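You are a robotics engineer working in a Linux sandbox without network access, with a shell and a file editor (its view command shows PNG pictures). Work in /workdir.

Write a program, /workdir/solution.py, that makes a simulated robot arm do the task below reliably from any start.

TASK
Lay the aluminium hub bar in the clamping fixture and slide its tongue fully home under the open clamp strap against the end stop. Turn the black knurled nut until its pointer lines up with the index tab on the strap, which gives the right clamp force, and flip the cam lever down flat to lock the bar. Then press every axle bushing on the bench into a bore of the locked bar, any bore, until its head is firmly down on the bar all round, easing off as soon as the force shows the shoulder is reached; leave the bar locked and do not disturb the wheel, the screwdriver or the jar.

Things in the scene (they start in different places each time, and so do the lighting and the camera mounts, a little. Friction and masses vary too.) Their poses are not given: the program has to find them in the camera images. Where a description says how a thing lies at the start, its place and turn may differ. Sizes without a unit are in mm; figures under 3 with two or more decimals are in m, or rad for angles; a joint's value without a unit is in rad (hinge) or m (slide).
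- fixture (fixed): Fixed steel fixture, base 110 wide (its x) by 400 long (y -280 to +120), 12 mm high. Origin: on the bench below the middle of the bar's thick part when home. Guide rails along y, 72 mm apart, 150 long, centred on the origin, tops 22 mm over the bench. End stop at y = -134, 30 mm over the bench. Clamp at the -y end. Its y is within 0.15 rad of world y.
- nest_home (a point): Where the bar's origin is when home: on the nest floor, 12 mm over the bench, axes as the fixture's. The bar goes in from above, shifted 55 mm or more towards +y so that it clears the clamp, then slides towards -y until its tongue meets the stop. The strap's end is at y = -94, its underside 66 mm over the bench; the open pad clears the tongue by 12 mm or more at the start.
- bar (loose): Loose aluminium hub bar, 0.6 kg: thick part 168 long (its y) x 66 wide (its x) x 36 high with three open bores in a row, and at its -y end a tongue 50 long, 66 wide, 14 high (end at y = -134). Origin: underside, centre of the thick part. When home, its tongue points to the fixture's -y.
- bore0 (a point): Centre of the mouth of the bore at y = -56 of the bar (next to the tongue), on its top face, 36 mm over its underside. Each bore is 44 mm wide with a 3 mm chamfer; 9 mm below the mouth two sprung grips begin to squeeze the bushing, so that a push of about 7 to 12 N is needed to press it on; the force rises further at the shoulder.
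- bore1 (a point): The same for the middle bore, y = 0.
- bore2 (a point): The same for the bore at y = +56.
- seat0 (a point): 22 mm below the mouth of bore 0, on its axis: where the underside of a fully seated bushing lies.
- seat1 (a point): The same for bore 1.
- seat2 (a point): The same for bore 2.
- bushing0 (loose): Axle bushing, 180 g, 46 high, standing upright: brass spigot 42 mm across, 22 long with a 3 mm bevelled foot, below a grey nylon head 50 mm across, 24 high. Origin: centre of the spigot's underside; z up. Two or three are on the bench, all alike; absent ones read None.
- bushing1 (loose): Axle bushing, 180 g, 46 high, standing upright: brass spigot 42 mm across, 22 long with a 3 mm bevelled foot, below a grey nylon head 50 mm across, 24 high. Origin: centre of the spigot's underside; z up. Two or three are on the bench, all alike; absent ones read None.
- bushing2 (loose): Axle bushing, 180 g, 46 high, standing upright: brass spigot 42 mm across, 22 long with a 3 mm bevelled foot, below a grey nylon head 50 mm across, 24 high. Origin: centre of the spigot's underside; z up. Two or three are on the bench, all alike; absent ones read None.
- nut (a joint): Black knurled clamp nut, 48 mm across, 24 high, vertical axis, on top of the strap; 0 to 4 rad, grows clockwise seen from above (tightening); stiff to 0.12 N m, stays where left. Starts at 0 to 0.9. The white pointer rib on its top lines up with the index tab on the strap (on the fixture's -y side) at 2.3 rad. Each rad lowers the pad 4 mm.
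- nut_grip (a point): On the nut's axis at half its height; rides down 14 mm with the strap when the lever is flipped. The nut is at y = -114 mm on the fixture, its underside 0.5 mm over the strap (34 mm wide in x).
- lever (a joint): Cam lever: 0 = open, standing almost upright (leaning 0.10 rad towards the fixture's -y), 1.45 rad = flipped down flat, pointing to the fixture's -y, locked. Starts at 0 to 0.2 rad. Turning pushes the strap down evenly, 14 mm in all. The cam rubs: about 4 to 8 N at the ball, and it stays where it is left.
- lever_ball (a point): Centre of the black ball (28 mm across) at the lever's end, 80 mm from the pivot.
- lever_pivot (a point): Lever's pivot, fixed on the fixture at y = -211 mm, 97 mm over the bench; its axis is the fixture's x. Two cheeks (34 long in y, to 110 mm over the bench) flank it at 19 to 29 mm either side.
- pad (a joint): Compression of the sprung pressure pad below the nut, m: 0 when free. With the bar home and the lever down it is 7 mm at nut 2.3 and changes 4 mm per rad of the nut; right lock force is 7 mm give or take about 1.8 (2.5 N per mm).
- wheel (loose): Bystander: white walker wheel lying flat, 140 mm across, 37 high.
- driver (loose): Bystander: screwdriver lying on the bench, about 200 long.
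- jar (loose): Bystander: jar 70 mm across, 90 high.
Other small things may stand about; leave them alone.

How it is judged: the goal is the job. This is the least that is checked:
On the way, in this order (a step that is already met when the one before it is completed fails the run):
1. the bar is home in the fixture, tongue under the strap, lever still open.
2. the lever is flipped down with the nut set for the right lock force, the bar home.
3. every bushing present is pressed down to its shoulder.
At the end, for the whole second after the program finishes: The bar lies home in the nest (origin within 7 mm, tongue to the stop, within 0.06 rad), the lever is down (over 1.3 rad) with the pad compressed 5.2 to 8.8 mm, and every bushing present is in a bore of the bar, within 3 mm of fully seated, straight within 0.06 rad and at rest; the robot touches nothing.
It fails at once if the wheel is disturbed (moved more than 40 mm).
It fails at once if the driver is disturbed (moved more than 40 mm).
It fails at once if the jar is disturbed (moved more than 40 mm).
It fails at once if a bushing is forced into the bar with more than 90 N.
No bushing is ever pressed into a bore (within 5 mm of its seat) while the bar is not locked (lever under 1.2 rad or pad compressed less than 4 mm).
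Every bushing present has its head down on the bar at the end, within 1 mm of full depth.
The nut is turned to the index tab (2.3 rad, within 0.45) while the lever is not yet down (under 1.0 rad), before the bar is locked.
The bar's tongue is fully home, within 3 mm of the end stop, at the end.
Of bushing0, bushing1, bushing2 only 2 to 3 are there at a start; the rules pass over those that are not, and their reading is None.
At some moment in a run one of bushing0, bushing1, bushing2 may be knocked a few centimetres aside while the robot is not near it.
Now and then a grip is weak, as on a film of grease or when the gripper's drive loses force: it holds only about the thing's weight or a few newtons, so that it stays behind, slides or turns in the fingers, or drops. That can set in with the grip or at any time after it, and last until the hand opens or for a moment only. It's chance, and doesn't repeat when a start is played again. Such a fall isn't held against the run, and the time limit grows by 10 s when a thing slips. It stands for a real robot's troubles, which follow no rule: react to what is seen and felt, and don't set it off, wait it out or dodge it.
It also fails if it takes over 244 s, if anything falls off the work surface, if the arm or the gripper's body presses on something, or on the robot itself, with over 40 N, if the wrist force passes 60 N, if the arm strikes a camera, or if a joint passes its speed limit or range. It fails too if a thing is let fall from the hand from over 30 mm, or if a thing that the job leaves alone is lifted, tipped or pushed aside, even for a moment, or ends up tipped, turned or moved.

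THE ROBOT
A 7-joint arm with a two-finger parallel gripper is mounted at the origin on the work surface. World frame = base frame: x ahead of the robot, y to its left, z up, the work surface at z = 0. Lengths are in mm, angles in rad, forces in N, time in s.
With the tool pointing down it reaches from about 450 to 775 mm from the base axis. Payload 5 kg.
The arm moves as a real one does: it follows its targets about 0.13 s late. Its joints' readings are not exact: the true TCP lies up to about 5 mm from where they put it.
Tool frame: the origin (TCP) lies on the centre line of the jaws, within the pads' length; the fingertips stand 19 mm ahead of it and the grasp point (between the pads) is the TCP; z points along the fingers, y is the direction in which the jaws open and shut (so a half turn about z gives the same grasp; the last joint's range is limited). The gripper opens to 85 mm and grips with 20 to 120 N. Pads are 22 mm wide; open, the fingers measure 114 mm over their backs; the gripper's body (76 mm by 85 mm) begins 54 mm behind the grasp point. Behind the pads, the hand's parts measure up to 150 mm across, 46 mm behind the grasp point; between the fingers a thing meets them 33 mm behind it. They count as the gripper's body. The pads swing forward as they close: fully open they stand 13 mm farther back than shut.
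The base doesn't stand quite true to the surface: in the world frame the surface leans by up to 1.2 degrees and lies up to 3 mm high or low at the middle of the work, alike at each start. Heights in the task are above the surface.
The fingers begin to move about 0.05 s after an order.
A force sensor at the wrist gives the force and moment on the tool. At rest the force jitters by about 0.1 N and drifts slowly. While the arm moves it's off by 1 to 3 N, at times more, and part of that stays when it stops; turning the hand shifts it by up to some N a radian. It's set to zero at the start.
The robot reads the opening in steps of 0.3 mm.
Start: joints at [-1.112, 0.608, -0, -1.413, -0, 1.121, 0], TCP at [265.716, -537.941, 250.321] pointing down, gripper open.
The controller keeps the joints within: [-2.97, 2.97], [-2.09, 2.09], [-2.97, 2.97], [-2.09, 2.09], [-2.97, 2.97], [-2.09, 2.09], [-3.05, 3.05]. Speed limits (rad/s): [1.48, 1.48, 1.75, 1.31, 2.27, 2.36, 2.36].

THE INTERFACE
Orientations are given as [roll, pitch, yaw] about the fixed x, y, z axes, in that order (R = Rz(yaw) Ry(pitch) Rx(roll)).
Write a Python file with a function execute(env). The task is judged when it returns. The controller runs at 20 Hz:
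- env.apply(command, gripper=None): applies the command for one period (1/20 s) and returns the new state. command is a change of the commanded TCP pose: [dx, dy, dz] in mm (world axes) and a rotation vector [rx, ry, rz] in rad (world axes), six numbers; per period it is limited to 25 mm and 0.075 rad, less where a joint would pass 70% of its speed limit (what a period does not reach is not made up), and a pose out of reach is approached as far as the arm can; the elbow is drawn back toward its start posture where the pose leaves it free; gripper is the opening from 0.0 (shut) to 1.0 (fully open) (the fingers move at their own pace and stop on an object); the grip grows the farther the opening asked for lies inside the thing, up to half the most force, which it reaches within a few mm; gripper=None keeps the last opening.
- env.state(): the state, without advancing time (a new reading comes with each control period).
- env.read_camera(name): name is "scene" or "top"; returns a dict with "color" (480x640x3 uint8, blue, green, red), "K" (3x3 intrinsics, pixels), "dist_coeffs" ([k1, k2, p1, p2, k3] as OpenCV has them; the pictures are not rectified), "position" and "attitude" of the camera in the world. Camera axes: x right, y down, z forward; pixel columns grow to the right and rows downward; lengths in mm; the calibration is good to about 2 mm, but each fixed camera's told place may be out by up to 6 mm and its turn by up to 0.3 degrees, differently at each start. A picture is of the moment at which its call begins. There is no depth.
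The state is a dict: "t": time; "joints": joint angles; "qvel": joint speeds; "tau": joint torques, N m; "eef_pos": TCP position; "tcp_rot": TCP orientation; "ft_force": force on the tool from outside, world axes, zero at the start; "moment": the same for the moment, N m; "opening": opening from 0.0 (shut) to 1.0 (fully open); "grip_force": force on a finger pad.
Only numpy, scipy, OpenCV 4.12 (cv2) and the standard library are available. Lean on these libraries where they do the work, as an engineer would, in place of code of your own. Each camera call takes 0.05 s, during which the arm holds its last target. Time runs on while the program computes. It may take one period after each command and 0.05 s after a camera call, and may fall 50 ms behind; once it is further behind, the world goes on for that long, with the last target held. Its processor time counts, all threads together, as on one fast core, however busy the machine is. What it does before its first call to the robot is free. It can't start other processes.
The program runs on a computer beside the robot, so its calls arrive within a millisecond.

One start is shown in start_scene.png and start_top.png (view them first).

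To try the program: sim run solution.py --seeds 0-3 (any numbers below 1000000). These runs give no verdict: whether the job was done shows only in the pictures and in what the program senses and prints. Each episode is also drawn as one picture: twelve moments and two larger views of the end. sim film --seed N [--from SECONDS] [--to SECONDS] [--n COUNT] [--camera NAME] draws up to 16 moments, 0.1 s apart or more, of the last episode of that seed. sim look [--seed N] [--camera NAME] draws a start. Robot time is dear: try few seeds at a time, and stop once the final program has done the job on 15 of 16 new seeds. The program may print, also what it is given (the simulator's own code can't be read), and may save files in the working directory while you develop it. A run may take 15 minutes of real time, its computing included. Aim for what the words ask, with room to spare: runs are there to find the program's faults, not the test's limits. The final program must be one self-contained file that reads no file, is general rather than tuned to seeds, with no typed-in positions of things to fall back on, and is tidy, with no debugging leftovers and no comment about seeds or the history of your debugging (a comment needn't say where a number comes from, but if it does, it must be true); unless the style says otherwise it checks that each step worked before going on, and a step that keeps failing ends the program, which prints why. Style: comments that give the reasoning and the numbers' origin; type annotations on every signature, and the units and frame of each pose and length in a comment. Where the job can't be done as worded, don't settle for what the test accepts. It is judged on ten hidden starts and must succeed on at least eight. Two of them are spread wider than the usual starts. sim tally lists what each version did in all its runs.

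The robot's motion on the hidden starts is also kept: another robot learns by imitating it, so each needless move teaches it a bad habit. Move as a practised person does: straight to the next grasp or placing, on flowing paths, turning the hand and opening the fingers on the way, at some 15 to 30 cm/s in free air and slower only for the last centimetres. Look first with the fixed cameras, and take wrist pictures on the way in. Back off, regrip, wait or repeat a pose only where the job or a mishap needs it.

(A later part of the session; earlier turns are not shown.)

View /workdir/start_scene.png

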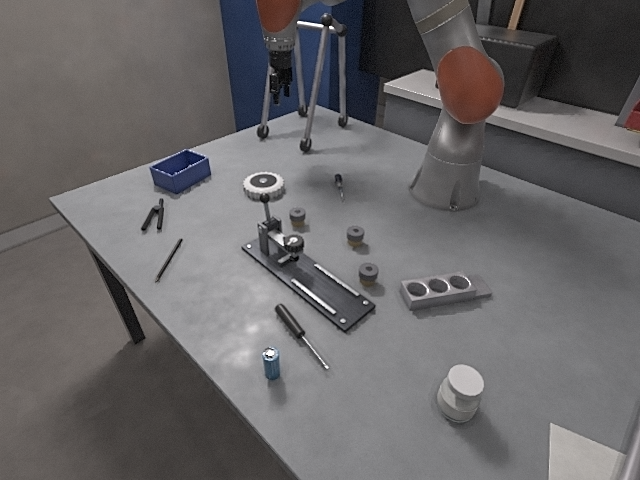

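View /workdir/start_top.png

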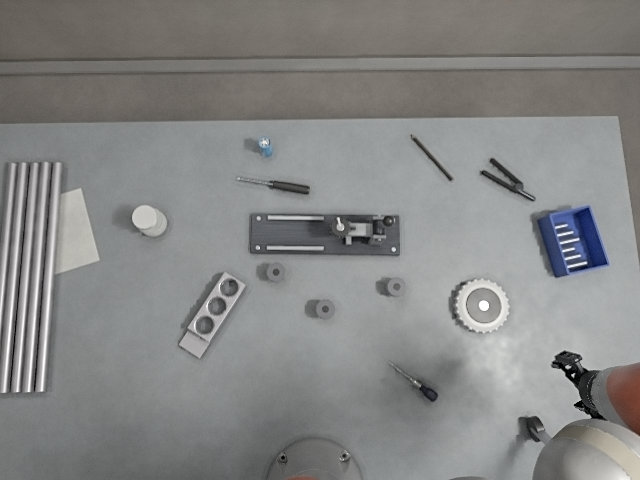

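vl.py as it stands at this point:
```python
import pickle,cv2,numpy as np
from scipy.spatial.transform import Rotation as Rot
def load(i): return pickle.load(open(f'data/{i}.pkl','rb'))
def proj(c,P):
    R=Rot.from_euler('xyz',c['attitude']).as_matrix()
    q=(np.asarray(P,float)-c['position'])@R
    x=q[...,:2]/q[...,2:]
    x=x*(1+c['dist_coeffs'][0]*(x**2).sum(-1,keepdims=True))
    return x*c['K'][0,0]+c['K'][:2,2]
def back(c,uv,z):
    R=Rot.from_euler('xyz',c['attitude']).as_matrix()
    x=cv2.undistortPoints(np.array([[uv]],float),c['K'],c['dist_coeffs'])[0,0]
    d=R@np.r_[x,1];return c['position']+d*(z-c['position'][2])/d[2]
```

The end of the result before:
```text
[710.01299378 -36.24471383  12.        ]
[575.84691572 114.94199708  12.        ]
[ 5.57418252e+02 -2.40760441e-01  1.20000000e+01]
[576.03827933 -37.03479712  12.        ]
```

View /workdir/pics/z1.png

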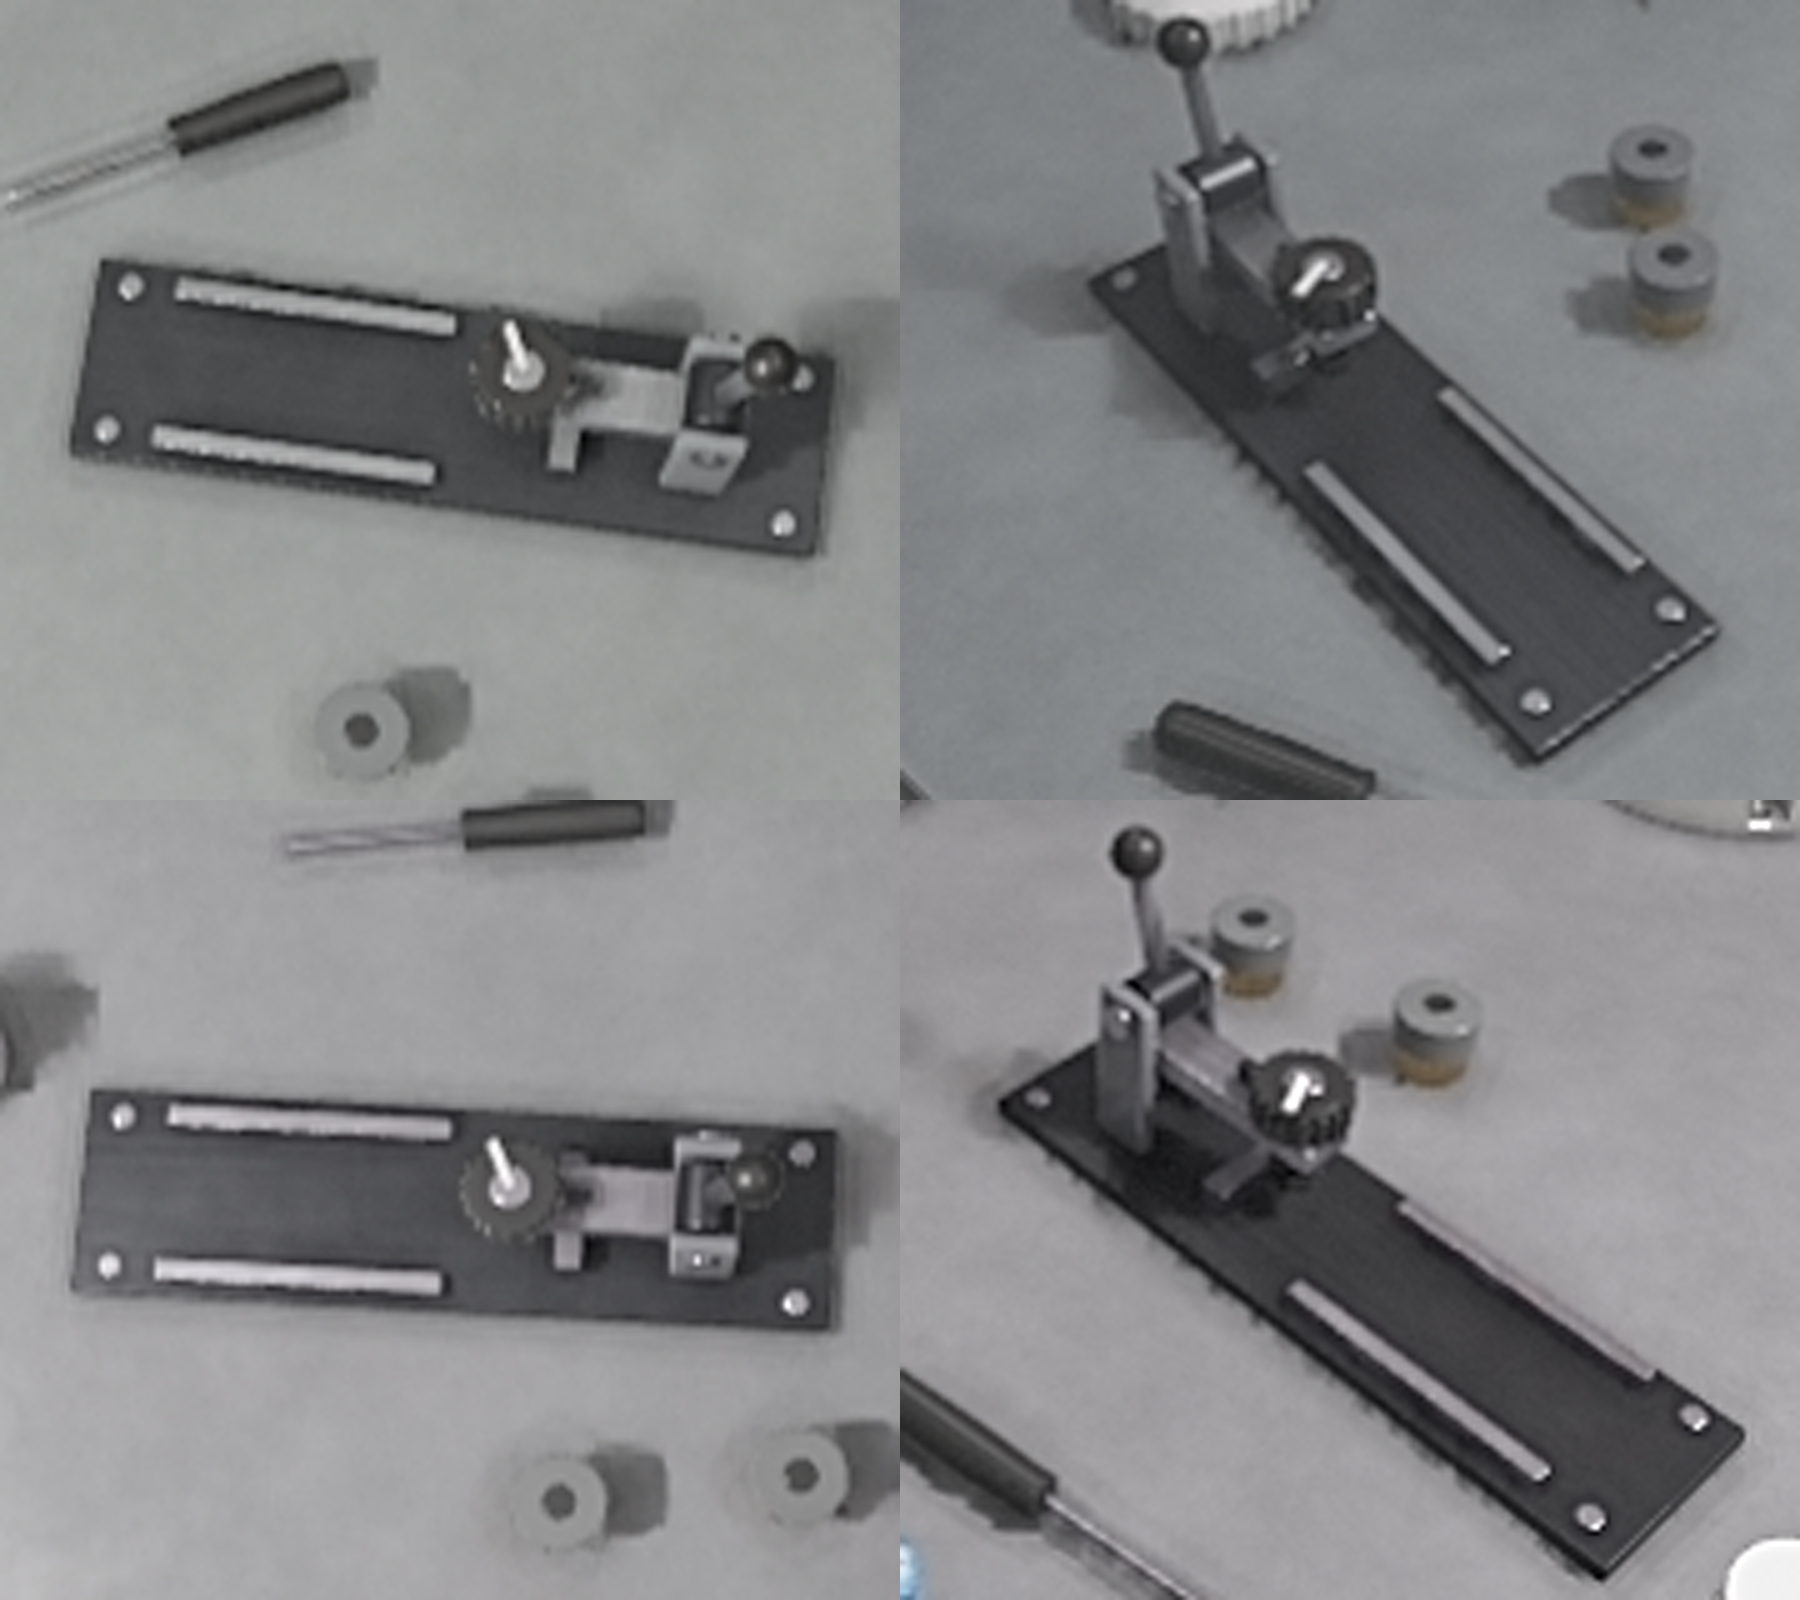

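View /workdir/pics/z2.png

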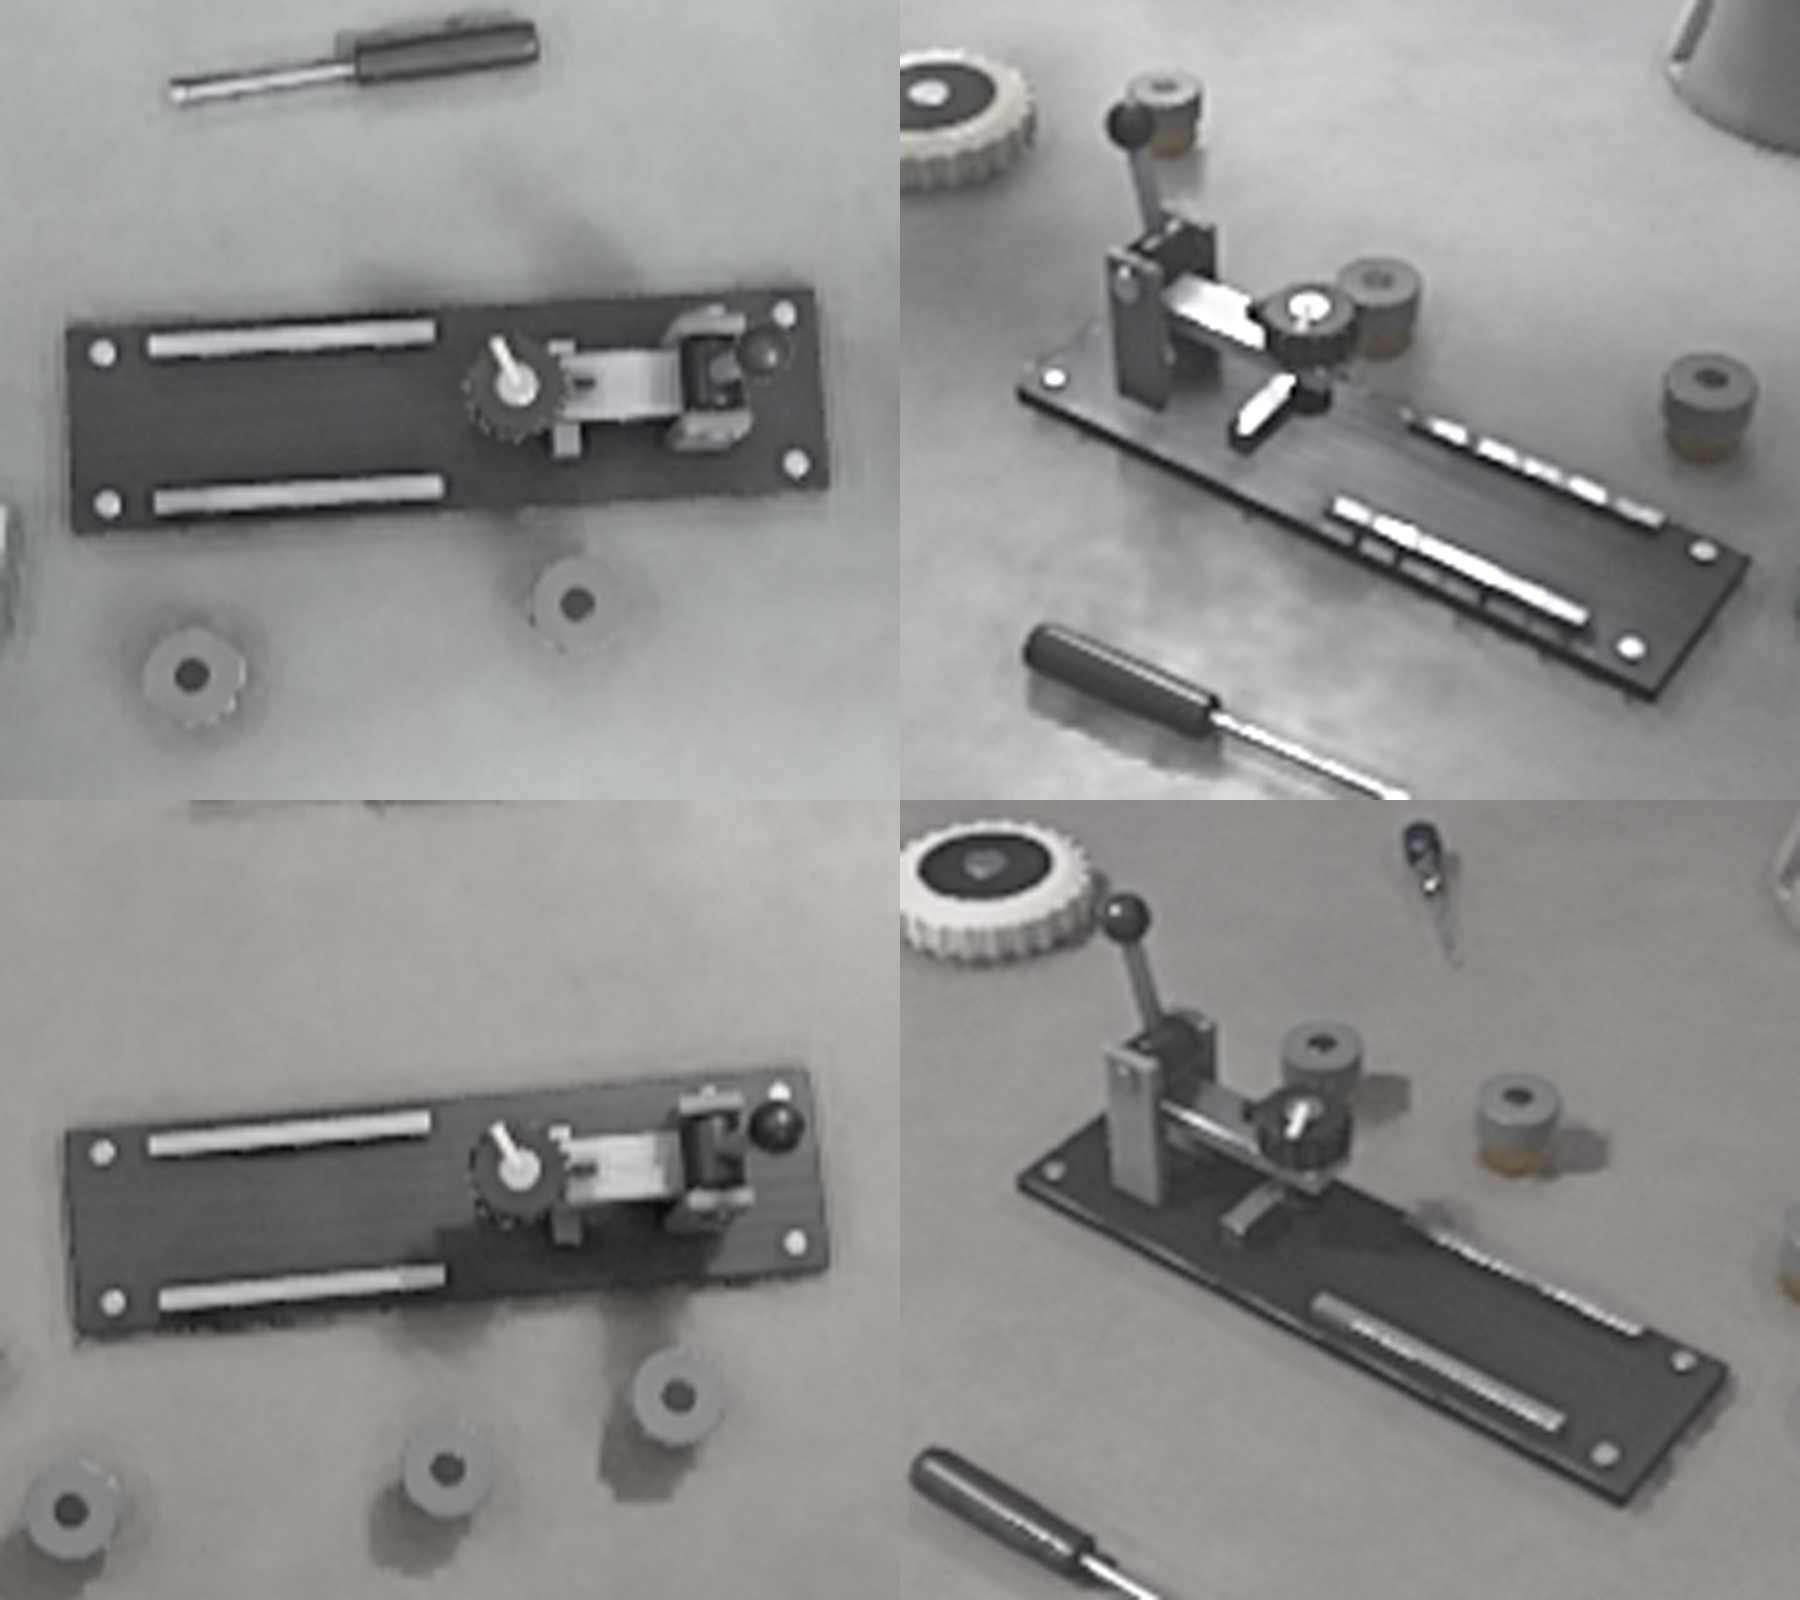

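```bash
cd /workdir; python3 - <<'E'
from vl import *
B={0:(89,184),1:(62,222),2:(96,170),4:(122,189),7:(91,171),9:(77,218),13:(83,225),15:(85,218)}
t=[]
for i,(u,v) in B.items():
    d=load(i);P=back(d['top'][0],(u+90,v+110),36);print(P)
    for n in ('top','scene'):
        im=d[n][0]['color']
        a,b=proj(d[n][0],P).astype(int)
        t.append(cv2.resize(im[b-58:b+58,a-58:a+58] ,None,fx=4,fy=4,interpolation=cv2.INTER_CUBIC))
cv2.imwrite('pics/z1.png',np.vstack([np.hstack(t[i:i+4]) for i in range(0,16,4)]))
E
cat > probe.py <<'E'
import numpy as np, pickle
from scipy.spatial.transform import Rotation as Rot
def execute(env):
    s=env.state(); cmd=s['eef_pos'].copy(); log=[]
    def step(d,g=None,dy=0):
        nonlocal s,cmd
        cmd=cmd+d; s=env.apply(np.r_[d,0,0,dy],g); log.append((cmd.copy(),s))
    def go(p,g=None,dy=0,v=200):
        p0=cmd.copy(); n=int(max(np.linalg.norm(p-p0)/v,0.5)*20); a=0
        for i in range(1,n+1):
            u=i/n;b=u*u*(3-2*u); step((p-p0)*(b-a),g,dy*(b-a)); a=b
        for i in range(8): step(np.zeros(3))
    first=True
    for (x,y,g) in ((380,-380,0),(650,-330,0),(420,130,0),(420,130,1),(420,130,.6),(300,560,0)):
        if np.hypot(cmd[0]-x,cmd[1]-y)>1:
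            go(np.array([cmd[0],cmd[1],240.]),g); go(np.array([x,y,240.]),g,1.112*first);first=False
        go(np.array([x,y,42.]),g)
        print('err',(s['eef_pos']-cmd).round(2),s['ft_force'].round(2),s['moment'].round(3))
        f0=s['ft_force'][2]
        while s['ft_force'][2]-f0<4: step(np.array([0,0,-.5]))
        for i in range(6): step(np.zeros(3))
        print(x,y,g,'z',s['eef_pos'][2].round(2),cmd[2],'F',(s['ft_force'][2]-f0).round(1),s['opening'])
        go(np.array([x,y,45.]))
    pickle.dump(log,open('data/probe.pkl','wb'))
E
sim run probe.py --seeds 0
```

View /workdir/pics/z1.png

```text
[481.19101636 339.93373908  36.        ]
[382.79084063 427.80608903  36.        ]
[508.76933151 326.14058688  36.        ]
[461.9344551  282.91583867  36.        ]
[499.71626401 361.58986248  36.        ]
[407.70991175 385.94608402  36.        ]
[373.2431831  376.41917453  36.        ]
[367.16567036 376.03483986  36.        ]
seed 0: stopped at 21.31 s: the force at the wrist passed 60 N (21.31 s)
  peaks (forces smoothed over 0.04 s; joint_speed as a share of its limit): {'wrist_N': 61.59, 'joint_speed': 0.68}
  printed:
    err [-0.    0.01  0.02] [-1.89 -0.1  -0.16] [-0.003  0.051  0.014]
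    380 -380 0 z 28.09 26.999999999999964 F 57.6 0.0
    err [-0.01  0.01  0.02] [-1.51 -0.15  0.07] [-0.015  0.041  0.004]
    650 -330 0 z 29.13 28.0 F 30.4 0.0
    err [-0.02  0.01  0.03] [-1.2  -0.76 -0.2 ] [-0.008  0.032  0.014]
seed 0 drawn, picture: /workdir/pics/film_17_0.png
1 run
```

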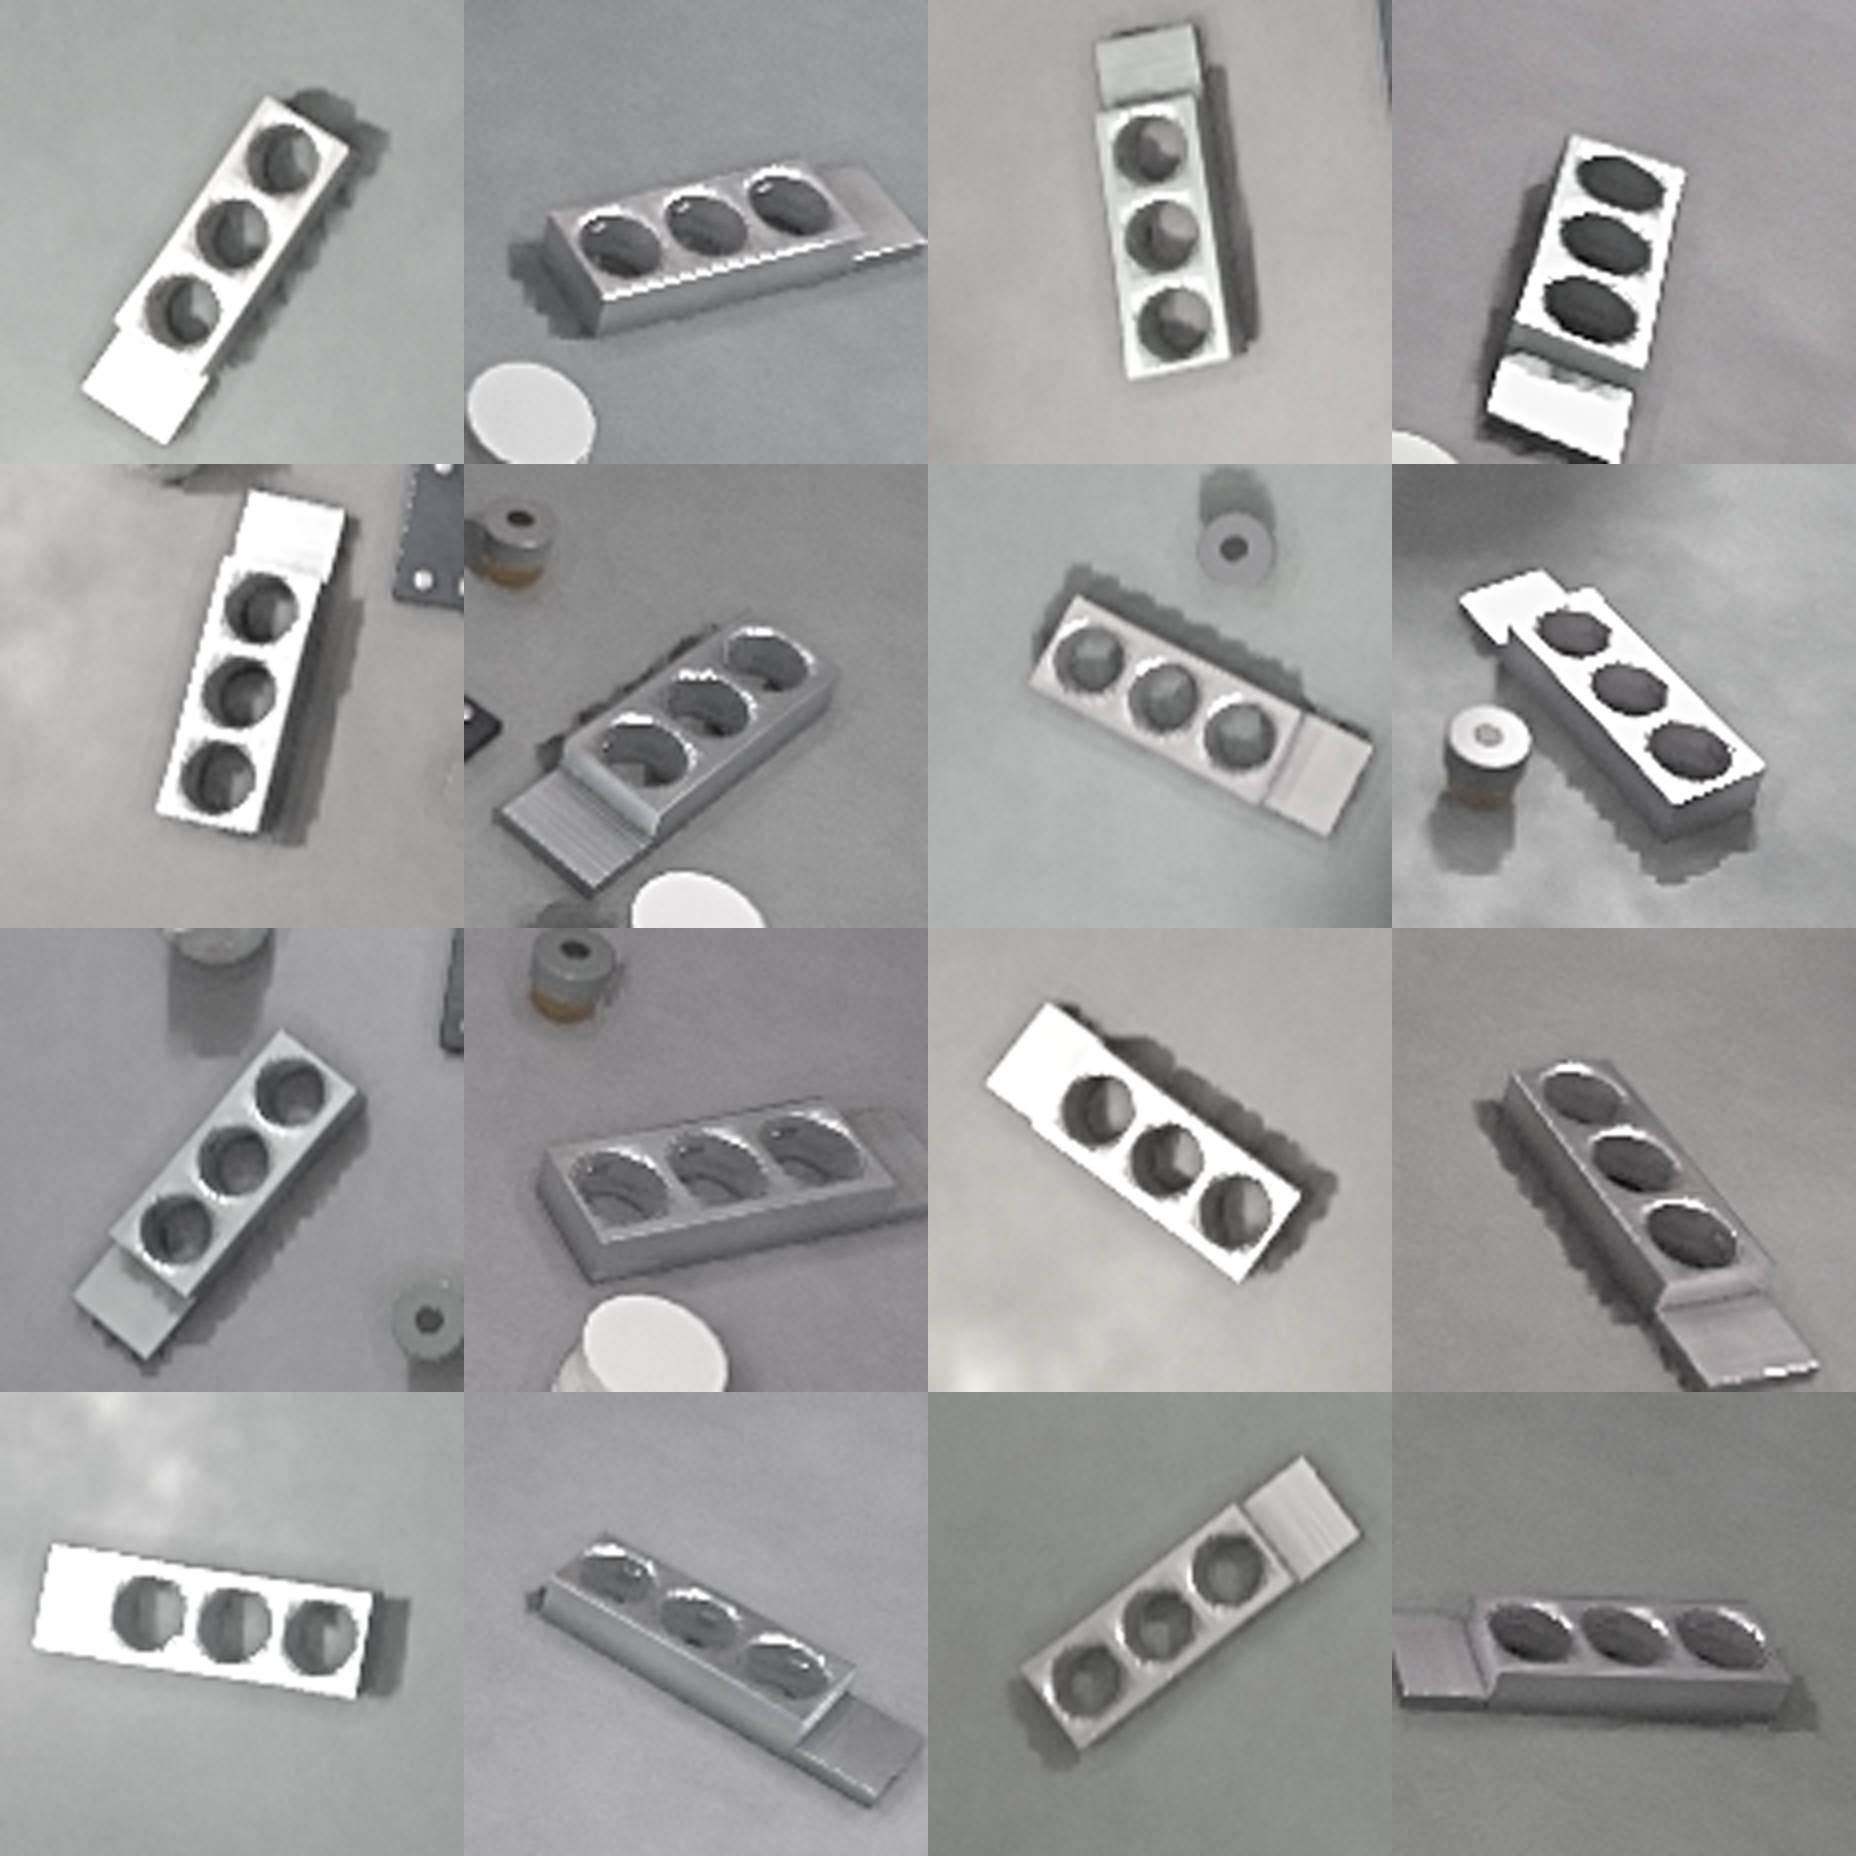

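```bash
cd /workdir; python3 - <<'E'
s=open('probe.py').read()
s=s.replace("""        while s['ft_force'][2]-f0<4: step(np.array([0,0,-.5]))
        for i in range(6): step(np.zeros(3))
        print(x,y,g,'z',s['eef_pos'][2].round(2),cmd[2],'F',(s['ft_force'][2]-f0).round(1),s['opening'])
""","""        while s['ft_force'][2]-f0<3: step(np.array([0,0,-.5]))
        print(x,y,g,'z',s['eef_pos'][2].round(2),cmd[2].round(2),'F',(s['ft_force'][2]-f0).round(1),s['opening'])
        step(np.array([0,0,s['eef_pos'][2]-cmd[2]]))
        o=[]
        for i in range(6): o.append((float(s['eef_pos'][2].round(2)),float((s['ft_force'][2]-f0).round(1))));step(np.zeros(3))
        print('   ',o)
""").replace("print('err'","0 and print('err'")
open('probe.py','w').write(s)
E
sim run probe.py --seeds 0; sim run probe.py --seeds 12;python3 - <<'E'
import pickle,numpy as np
np.set_printoptions(precision=2,suppress=True,linewidth=170)
L=pickle.load(open('data/probe.pkl','rb'))
for c,s in L[:112:1]: print(round(s['t'],2),c,s['eef_pos']-c,s['ft_force'],s['moment']*10,round(s['opening']*85,1),round(s['grip_force'],1))
C=np.array([c for c,s in L]);P=np.array([s['eef_pos'] for c,s in L])
n=10
A=np.stack([C[n-k:len(C)-k].ravel() for k in range(n)],1);w=np.linalg.lstsq(A,P[n:].ravel(),rcond=None)[0];print(w*100,np.abs(A@w-P[n:].ravel()).max())
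E
```

```text
seed 0: ran (43.4 s)
  peaks (forces smoothed over 0.04 s; joint_speed as a share of its limit): {'wrist_N': 43.51, 'joint_speed': 0.68}
  printed:
    380 -380 0 z 28.3 27.0 F 24.5 0.0
        [(28.21, 39.4), (28.32, 23.4), (28.39, 14.1), (28.42, 10.2), (28.43, 9.1), (28.44, 8.1)]
    650 -330 0 z 29.29 28.0 F 12.5 -0.0
        [(29.23, 20.2), (29.32, 11.4), (29.39, 6.8), (29.41, 5.1), (29.42, 4.2), (29.42, 4.0)]
    420 130 0 z 21.22 20.0 F 24.0 0.0
        [(21.08, 51.3), (21.19, 31.7), (21.26, 18.1), (21.29, 12.7), (21.31, 10.8), (21.32, 10.1)]
    420 130 1 z 8.28 7.0 F 29.9 1.001592505854801
        [(8.11, 50.9), (8.24, 36.2), (8.36, 22.3), (8.41, 16.9), (8.43, 14.8), (8.43, 13.7)]
    420 130 0.6 z 18.2 17.0 F 13.2 0.6016510538641686
        [(17.97, 38.7), (18.08, 27.2), (18.19, 15.1), (18.24, 10.3), (18.26, 8.6), (18.26, 7.5)]
    300 560 0 z 16.39 15.0 F 22.4 0.0
        [(16.32, 32.2), (16.42, 18.7), (16.49, 11.2), (16.51, 8.3), (16.53, 7.1), (16.53, 6.7)]
seed 0 drawn, picture: /workdir/pics/film_18_0.png
1 run
seed 12: ran (43.4 s)
  peaks (forces smoothed over 0.04 s; joint_speed as a share of its limit): {'wrist_N': 43.31, 'joint_speed': 0.68}
  printed:
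    380 -380 0 z 28.3 27.0 F 24.3 0.0
        [(28.21, 39.2), (28.33, 23.4), (28.39, 13.9), (28.42, 10.1), (28.43, 8.6), (28.43, 8.1)]
    650 -330 0 z 29.3 28.0 F 12.3 -0.0
        [(29.24, 20.0), (29.33, 11.1), (29.38, 6.5), (29.41, 4.6), (29.43, 3.8), (29.43, 3.5)]
    420 130 0 z 21.22 20.0 F 23.1 0.0
        [(21.08, 50.8), (21.19, 31.0), (21.27, 17.3), (21.3, 11.9), (21.31, 10.1), (21.32, 9.3)]
    420 130 1 z 8.28 7.0 F 30.1 1.001592505854801
        [(8.11, 50.6), (8.24, 36.2), (8.36, 22.1), (8.41, 16.6), (8.43, 14.5), (8.43, 13.7)]
    420 130 0.6 z 18.2 17.0 F 12.5 0.6016510538641686
        [(17.96, 38.2), (18.08, 26.6), (18.2, 14.4), (18.24, 9.5), (18.26, 7.6), (18.27, 7.1)]
    300 560 0 z 16.39 15.0 F 22.7 0.0
        [(16.32, 32.0), (16.43, 18.6), (16.5, 11.1), (16.51, 8.0), (16.53, 6.7), (16.53, 6.3)]
seed 12 drawn, picture: /workdir/pics/film_19_12.png
1 run
0.05 [ 265.72 -537.94  250.03] [-0.   -0.01  0.28] [-0.21 -0.2   0.01] [-0.03  0.1   0.  ] 85.1 0.0
0.1 [ 265.72 -537.94  249.25] [ 0.01 -0.02  0.98] [ 0.04 -0.11  0.16] [ 0.11 -0.    0.1 ] 79.5 0.0
0.15 [ 265.72 -537.94  248.09] [ 0.01 -0.02  1.81] [0.08 0.14 0.1 ] [0.1  0.02 0.02] 72.7 0.0
0.2 [ 265.72 -537.94  246.69] [ 0.01 -0.03  2.55] [0.   0.09 0.19] [ 0.08 -0.04 -0.01] 65.9 0.0
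0.25 [ 265.72 -537.94  245.16] [ 0.   -0.04  3.1 ] [-0.41  0.42 -0.01] [-0.13 -0.26  0.05] 58.8 0.0
0.3 [ 265.72 -537.94  243.63] [ 0.01 -0.03  3.39] [-0.58  0.19 -0.06] [-0.13 -0.36 -0.06] 51.4 0.0
0.35 [ 265.72 -537.94  242.23] [ 0.01 -0.02  3.4 ] [-0.91 -0.17 -0.22] [-0.02 -0.58  0.04] 43.8 0.0
0.4 [ 265.72 -537.94  241.07] [ 0.   -0.01  3.14] [-0.35  0.61 -0.31] [-0.14 -0.19  0.2 ] 36.1 0.0
0.45 [ 265.72 -537.94  240.29] [-0.    0.    2.57] [-0.62  0.12 -0.27] [-0.04 -0.23  0.1 ] 28.1 0.0
0.5 [ 265.72 -537.94  240.  ] [-0.01  0.01  1.72] [-0.54 -0.26 -0.28] [ 0.03 -0.21 -0.06] 20.1 0.0
0.55 [ 265.72 -537.94  240.  ] [-0.02  0.02  0.9 ] [-0.6  -0.35 -0.18] [ 0.06 -0.27 -0.13] 12.1 0.0
0.6 [ 265.72 -537.94  240.  ] [-0.01  0.02  0.42] [-0.85 -0.31 -0.28] [ 0.16 -0.26 -0.14] 4.7 0.0
0.65 [ 265.72 -537.94  240.  ] [-0.    0.02  0.2 ] [-0.65 -0.14 -0.22] [-0.   -0.32 -0.09] 0.3 0.0
0.7 [ 265.72 -537.94  240.  ] [-0.01  0.01  0.08] [-0.83  0.03 -0.05] [-0.   -0.41  0.03] 0.0 0.0
0.75 [ 265.72 -537.94  240.  ] [0.   0.   0.05] [-0.66 -0.14 -0.06] [-0.01 -0.38  0.07] 0.0 0.0
0.8 [ 265.72 -537.94  240.  ] [-0.   -0.    0.02] [-0.88  0.    0.03] [-0.05 -0.37 -0.  ] 0.0 0.0
0.85 [ 265.72 -537.94  240.  ] [-0.01 -0.    0.01] [-0.82  0.09  0.15] [-0.05 -0.35  0.05] 0.0 0.0
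0.9 [ 265.72 -537.94  240.  ] [-0.   -0.01  0.01] [-0.86 -0.09 -0.04] [-0.16 -0.38  0.03] 0.0 0.0
0.95 [ 266.64 -536.67  240.  ] [-0.86 -1.23  0.01] [-1.05 -0.26  0.08] [-0.19 -0.32  0.  ] 0.0 0.0
1.0 [ 269.25 -533.06  240.  ] [-3.2  -4.42 -0.01] [-1.83 -0.66 -0.2 ] [-0.65  0.11  0.01] 0.0 0.0
1.05 [ 273.37 -527.37  240.  ] [-6.32 -8.56 -0.07] [-2.23 -1.57 -0.43] [-0.59  0.43 -0.08] 0.0 0.0
1.1 [ 278.78 -519.88  240.  ] [ -9.45 -12.94  -0.06] [-2.5  -1.88  0.18] [-1.04  0.21  0.15] 0.0 0.0
1.15 [ 285.3  -510.88  240.  ] [-12.35 -17.02  -0.05] [-1.37 -1.33 -0.24] [-0.92  0.29  0.09] 0.0 0.0
1.2 [ 292.71 -500.63  240.  ] [-14.88 -20.6   -0.06] [-1.69 -0.75 -0.37] [-0.8   0.31 -0.01] 0.0 0.0
1.25 [ 300.82 -489.42  240.  ] [-16.98 -23.62  -0.06] [-1.02 -1.7  -1.69] [-0.51  0.15 -0.  ] 0.0 0.0
1.3 [ 309.44 -477.52  240.  ] [-18.6  -26.01  -0.05] [-0.97 -0.96  0.28] [-0.41  0.1   0.02] 0.0 0.0
1.35 [ 318.35 -465.2   240.  ] [-19.77 -27.74  -0.05] [ 0.06 -0.56 -0.26] [-0.52  0.25  0.05] 0.0 0.0
1.4 [ 327.37 -452.74  240.  ] [-20.47 -28.84  -0.03] [-0.2  -0.66 -0.64] [-0.35 -0.03  0.09] 0.0 0.0
1.45 [ 336.28 -440.42  240.  ] [-20.7  -29.26  -0.03] [-0.03 -0.39  0.86] [-0.06 -0.26  0.06] 0.0 0.0
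1.5 [ 344.89 -428.52  240.  ] [-20.48 -29.02  -0.02] [ 0.03  0.83 -0.08] [ 0.16 -0.19 -0.01] 0.0 0.0
1.55 [ 353.01 -417.3   240.  ] [-19.79 -28.12  -0.01] [-0.95  0.31  0.37] [ 0.41 -0.13 -0.14] 0.0 0.0
1.6 [ 360.42 -407.06  240.  ] [-18.65 -26.54  -0.01] [-1.36 -1.28 -0.68] [ 0.37 -0.6   0.2 ] 0.0 0.0
1.65 [ 366.94 -398.05  240.  ] [-17.07 -24.3   -0.  ] [-0.06 -0.21  0.64] [ 0.51 -0.4   0.07] 0.0 0.0
1.7 [ 372.35 -390.57  240.  ] [-15.01 -21.39   0.  ] [0.36 0.11 0.34] [ 0.68 -0.56  0.04] 0.0 0.0
1.75 [ 376.47 -384.88  240.  ] [-12.51 -17.83   0.01] [-0.91  0.64 -0.37] [ 0.68 -0.75  0.09] 0.0 0.0
1.8 [ 379.08 -381.27  240.  ] [ -9.52 -13.59   0.01] [ 0.71  1.39 -0.17] [ 0.96 -0.82  0.07] 0.0 0.0
1.85 [ 380. -380.  240.] [-6.05 -8.7   0.03] [1.13 1.17 0.19] [ 1.02 -0.69  0.08] 0.0 0.0
1.9 [ 380. -380.  240.] [-3.05 -4.54  0.06] [ 1.05  2.21 -0.19] [ 0.97 -0.79  0.04] 0.0 0.0
1.95 [ 380. -380.  240.] [-1.41 -2.12  0.03] [0.21 1.55 0.26] [ 0.59 -0.58  0.18] 0.0 0.0
2.0 [ 380. -380.  240.] [-0.65 -0.98  0.02] [ 0.37  0.67 -0.2 ] [ 0.19 -0.27  0.07] 0.0 0.0
2.05 [ 380. -380.  240.] [-0.3  -0.46  0.02] [0.17 0.02 0.02] [ 0.23 -0.3   0.08] 0.0 0.0
2.1 [ 380. -380.  240.] [-0.14 -0.21  0.01] [-0.07  0.06  0.09] [ 0.22 -0.3   0.06] 0.0 0.0
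2.15 [ 380. -380.  240.] [-0.06 -0.1   0.  ] [-0.35 -0.07  0.03] [ 0.   -0.25  0.08] 0.0 0.0
2.2 [ 380. -380.  240.] [-0.04 -0.05  0.  ] [-0.47  0.02  0.06] [-0.04 -0.29  0.14] 0.0 0.0
2.25 [ 380. -380.  240.] [-0.02 -0.02  0.  ] [-0.48  0.08 -0.1 ] [ 0.01 -0.26  0.26] 0.0 0.0
2.3 [ 380.   -380.    238.41] [-0.   -0.01  1.56] [-0.61 -0.21  0.37] [ 0.14 -0.18  0.28] 0.0 0.0
2.35 [ 380.   -380.    233.88] [ 0.04 -0.04  5.57] [-0.49 -0.4   1.15] [ 0.11 -0.27  0.19] 0.0 0.0
2.4 [ 380.   -380.    226.75] [ 0.1  -0.1  10.81] [-0.31 -0.14  1.57] [-0.15 -0.41  0.38] 0.0 0.0
2.45 [ 380.   -380.    217.37] [ 0.12 -0.1  16.19] [-0.54 -0.31  1.22] [ 0.03 -0.02  0.06] 0.0 0.0
2.5 [ 380.   -380.    206.08] [ 0.17 -0.19 21.23] [ 0.33 -1.19  1.58] [ 0.04  0.01 -0.03] 0.0 0.0
2.55 [ 380.   -380.    193.24] [ 0.23 -0.24 25.73] [-0.46 -0.13  2.15] [ 0.07 -0.17  0.23] 0.0 0.0
2.6 [ 380.   -380.    179.18] [ 0.26 -0.3  29.48] [-0.32  0.13  1.03] [-0.04 -0.1   0.25] 0.0 0.0
2.65 [ 380.   -380.    164.25] [ 0.3  -0.34 32.43] [-0.54  0.4   1.06] [ 0.16 -0.08  0.04] 0.0 0.0
2.7 [ 380.   -380.    148.81] [ 0.33 -0.37 34.56] [-0.51  0.75 -0.23] [ 0.04 -0.17  0.18] 0.0 0.0
2.75 [ 380.   -380.    133.19] [ 0.35 -0.39 35.89] [-0.86 -0.57  0.39] [ 0.19 -0.3   0.15] 0.0 0.0
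2.8 [ 380.   -380.    117.75] [ 0.36 -0.4  36.41] [-0.62 -0.19 -0.82] [ 0.06 -0.17  0.08] 0.0 0.0
2.85 [ 380.   -380.    102.82] [ 0.35 -0.39 36.1 ] [-0.38  0.95 -0.3 ] [ 0.12 -0.06 -0.03] 0.0 0.0
2.9 [ 380.   -380.     88.76] [ 0.34 -0.37 34.98] [-0.18 -0.57 -0.18] [ 0.08 -0.   -0.1 ] 0.0 0.0
2.95 [ 380.   -380.     75.92] [ 0.31 -0.33 33.02] [-0.87 -0.16 -1.86] [-0.02 -0.11  0.15] 0.0 0.0
3.0 [ 380.   -380.     64.63] [ 0.29 -0.3  30.26] [-0.38  0.05 -1.62] [ 0.01 -0.17  0.  ] 0.0 0.0
3.05 [ 380.   -380.     55.25] [ 0.21 -0.2  26.64] [ 0.03  0.72 -1.82] [ 0.02 -0.07  0.1 ] 0.0 0.0
3.1 [ 380.   -380.     48.12] [ 0.13 -0.11 22.2 ] [-0.31 -0.42 -2.26] [ 0.02 -0.21  0.07] 0.0 0.0
3.15 [ 380.   -380.     43.59] [ 0.04 -0.02 16.94] [-1.19 -0.07 -2.  ] [ 0.01 -0.25  0.22] 0.0 0.0
3.2 [ 380. -380.   42.] [-0.02  0.08 10.86] [-0.31 -0.68 -2.12] [ 0.03 -0.24  0.07] 0.0 0.0
3.25 [ 380. -380.   42.] [-0.08  0.12  5.67] [-0.29 -0.01 -2.01] [ 0.12 -0.38  0.18] 0.0 0.0
3.3 [ 380. -380.   42.] [-0.12  0.15  2.66] [-0.95 -0.21 -1.32] [ 0.06 -0.31  0.17] 0.0 0.0
3.35 [ 380. -380.   42.] [-0.11  0.13  1.2 ] [-0.35 -0.12 -0.34] [ 0.29 -0.26  0.09] 0.0 0.0
3.4 [ 380. -380.   42.] [-0.07  0.07  0.54] [-0.3  -0.09 -0.31] [ 0.12 -0.13  0.15] 0.0 0.0
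3.45 [ 380. -380.   42.] [-0.04  0.05  0.24] [-0.44 -0.27  0.14] [ 0.02 -0.32  0.14] 0.0 0.0
3.5 [ 380. -380.   42.] [-0.02  0.03  0.11] [-0.66 -0.    0.14] [-0.01 -0.21  0.15] 0.0 0.0
3.55 [ 380. -380.   42.] [-0.02  0.01  0.05] [-0.67  0.34  0.1 ] [ 0.03 -0.3   0.21] 0.0 0.0
3.6 [ 380. -380.   42.] [-0.01  0.01  0.03] [-0.48  0.06  0.13] [ 0.02 -0.26  0.15] 0.0 0.0
3.65 [ 380.  -380.    41.5] [-0.  -0.   0.5] [-0.39  0.16  0.35] [ 0.08 -0.23  0.1 ] 0.0 0.0
3.7 [ 380. -380.   41.] [ 0.01 -0.    0.85] [-0.14  0.02  0.37] [-0.02 -0.2   0.08] 0.0 0.0
3.75 [ 380.  -380.    40.5] [ 0.01 -0.01  1.04] [-0.39  0.23 -0.16] [-0.27 -0.21  0.11] 0.0 0.0
3.8 [ 380. -380.   40.] [ 0.   -0.02  1.13] [-0.49  0.09 -0.28] [-0.05 -0.15  0.11] 0.0 0.0
3.85 [ 380.  -380.    39.5] [-0.   -0.    1.16] [-0.43  0.26 -0.38] [-0.1  -0.26  0.16] 0.0 0.0
3.9 [ 380. -380.   39.] [ 0.   -0.    1.18] [-0.4   0.28 -0.35] [-0.19 -0.21  0.08] 0.0 0.0
3.95 [ 380.  -380.    38.5] [-0.   -0.    1.18] [-0.5   0.29 -0.12] [-0.08 -0.35  0.26] 0.0 0.0
4.0 [ 380. -380.   38.] [-0.   -0.    1.19] [-0.67  0.31  0.06] [-0.05 -0.28  0.28] 0.0 0.0
4.05 [ 380.  -380.    37.5] [-0.   -0.    1.19] [-0.81  0.37  0.09] [-0.01 -0.2   0.19] 0.0 0.0
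4.1 [ 380. -380.   37.] [-0.    0.    1.19] [-0.58  0.29  0.19] [-0.1  -0.17  0.28] 0.0 0.0
4.15 [ 380.  -380.    36.5] [-0.   -0.    1.19] [-0.73  0.01 -0.31] [ 0.06 -0.23  0.25] 0.0 0.0
4.2 [ 380. -380.   36.] [-0.   -0.    1.19] [-0.5   0.22 -0.01] [ 0.12 -0.29  0.13] 0.0 0.0
4.25 [ 380.  -380.    35.5] [-0.01 -0.    1.19] [-0.16  0.51 -0.04] [-0.06 -0.23  0.06] 0.0 0.0
4.3 [ 380. -380.   35.] [-0.01 -0.    1.19] [-0.09  0.28 -0.1 ] [-0.06 -0.04  0.04] 0.0 0.0
4.35 [ 380.  -380.    34.5] [0.   0.   1.19] [-0.1   0.28 -0.33] [-0.07 -0.01  0.02] 0.0 0.0
4.4 [ 380. -380.   34.] [-0.01  0.    1.19] [ 0.01  0.15 -0.  ] [-0.12 -0.01 -0.07] 0.0 0.0
4.45 [ 380.  -380.    33.5] [-0.    0.    1.19] [-0.49  0.03  0.3 ] [ 0.03 -0.26  0.14] 0.0 0.0
4.5 [ 380. -380.   33.] [-0.01 -0.    1.19] [-0.61  0.33 -0.15] [-0.16 -0.1   0.4 ] 0.0 0.0
4.55 [ 380.  -380.    32.5] [-0.01 -0.01  1.19] [-0.67  0.25 -0.02] [-0.1  -0.41  0.22] 0.0 0.0
4.6 [ 380. -380.   32.] [-0.   -0.    1.19] [-0.83  0.12 -0.11] [-0.06 -0.37  0.32] 0.0 0.0
4.65 [ 380.  -380.    31.5] [-0.    0.    1.19] [-0.77  0.26 -0.3 ] [-0.3  -0.4   0.37] 0.0 0.0
4.7 [ 380. -380.   31.] [-0.    0.    1.19] [-0.34  0.34  0.1 ] [-0.21 -0.29  0.18] 0.0 0.0
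4.75 [ 380.  -380.    30.5] [-0.01 -0.01  1.19] [-0.24  0.29 -0.18] [-0.07 -0.11  0.07] 0.0 0.0
4.8 [ 380. -380.   30.] [ 0.   -0.    1.19] [-0.4   0.32 -0.2 ] [-0.02 -0.24  0.19] 0.0 0.0
4.85 [ 380.  -380.    29.5] [-0.    0.    1.19] [-0.45 -0.25 -0.13] [ 0.13 -0.18  0.07] 0.0 0.0
4.9 [ 380. -380.   29.] [-0.  -0.   1.2] [-0.63  0.02 -0.1 ] [ 0.15 -0.26  0.21] 0.0 0.0
4.95 [ 380.  -380.    28.5] [ 0.   -0.01  1.2 ] [-0.56  0.15  0.32] [ 0.19 -0.32  0.18] 0.0 0.0
5.0 [ 380. -380.   28.] [-0.   -0.    1.19] [-0.21 -0.26  0.27] [ 0.06 -0.2   0.1 ] 0.0 0.0
5.05 [ 380.  -380.    27.5] [-0.01  0.    1.19] [-0.36 -0.    0.34] [ 0.26 -0.22  0.17] 0.0 0.0
5.1 [ 380. -380.   27.] [ 0.01 -0.05  1.3 ] [-4.39  3.   24.41] [6.85 8.07 0.  ] 0.0 12.3
5.15 [ 380.  -380.    28.3] [ 0.03 -0.09 -0.09] [-7.22  6.24 39.3 ] [13.56 14.56 -0.  ] 0.0 19.7
5.2 [ 380.  -380.    28.3] [ 0.02 -0.07  0.02] [-5.16  4.27 23.57] [ 9.6  10.05  0.17] 0.0 11.7
5.25 [ 380.  -380.    28.3] [ 0.   -0.04  0.09] [-3.44  2.8  14.04] [6.11 6.24 0.17] 0.0 6.9
5.3 [ 380.  -380.    28.3] [-0.   -0.02  0.12] [-2.73  2.01 10.25] [4.43 4.61 0.19] -0.0 5.1
5.35 [ 380.  -380.    28.3] [-0.   -0.02  0.13] [-2.23  1.63  8.74] [3.62 3.83 0.04] -0.0 4.3
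5.4 [ 380.  -380.    28.3] [-0.01 -0.01  0.13] [-2.18  1.51  8.2 ] [3.38 3.55 0.07] -0.0 4.0
5.45 [ 380.  -380.    28.3] [-0.02 -0.01  0.13] [-2.04  1.53  7.79] [3.16 3.28 0.09] -0.0 3.9
5.5 [ 380.   -380.     28.77] [-0.01 -0.01 -0.32] [-1.8   1.14  6.83] [2.75 2.86 0.18] -0.0 3.4
5.55 [ 380.   -380.     30.04] [-0.02  0.01 -1.48] [-0.68  0.46  0.77] [1.1  0.29 0.06] -0.0 0.4
5.6 [ 380.   -380.     31.91] [-0.03  0.02 -2.88] [-0.44 -0.33 -0.74] [ 0.12 -0.13  0.2 ] 0.0 0.0
[ 1.3  29.83 29.78 21.37 10.13  4.25  1.63  2.34 -2.34  1.72] 0.6384199203746057
```

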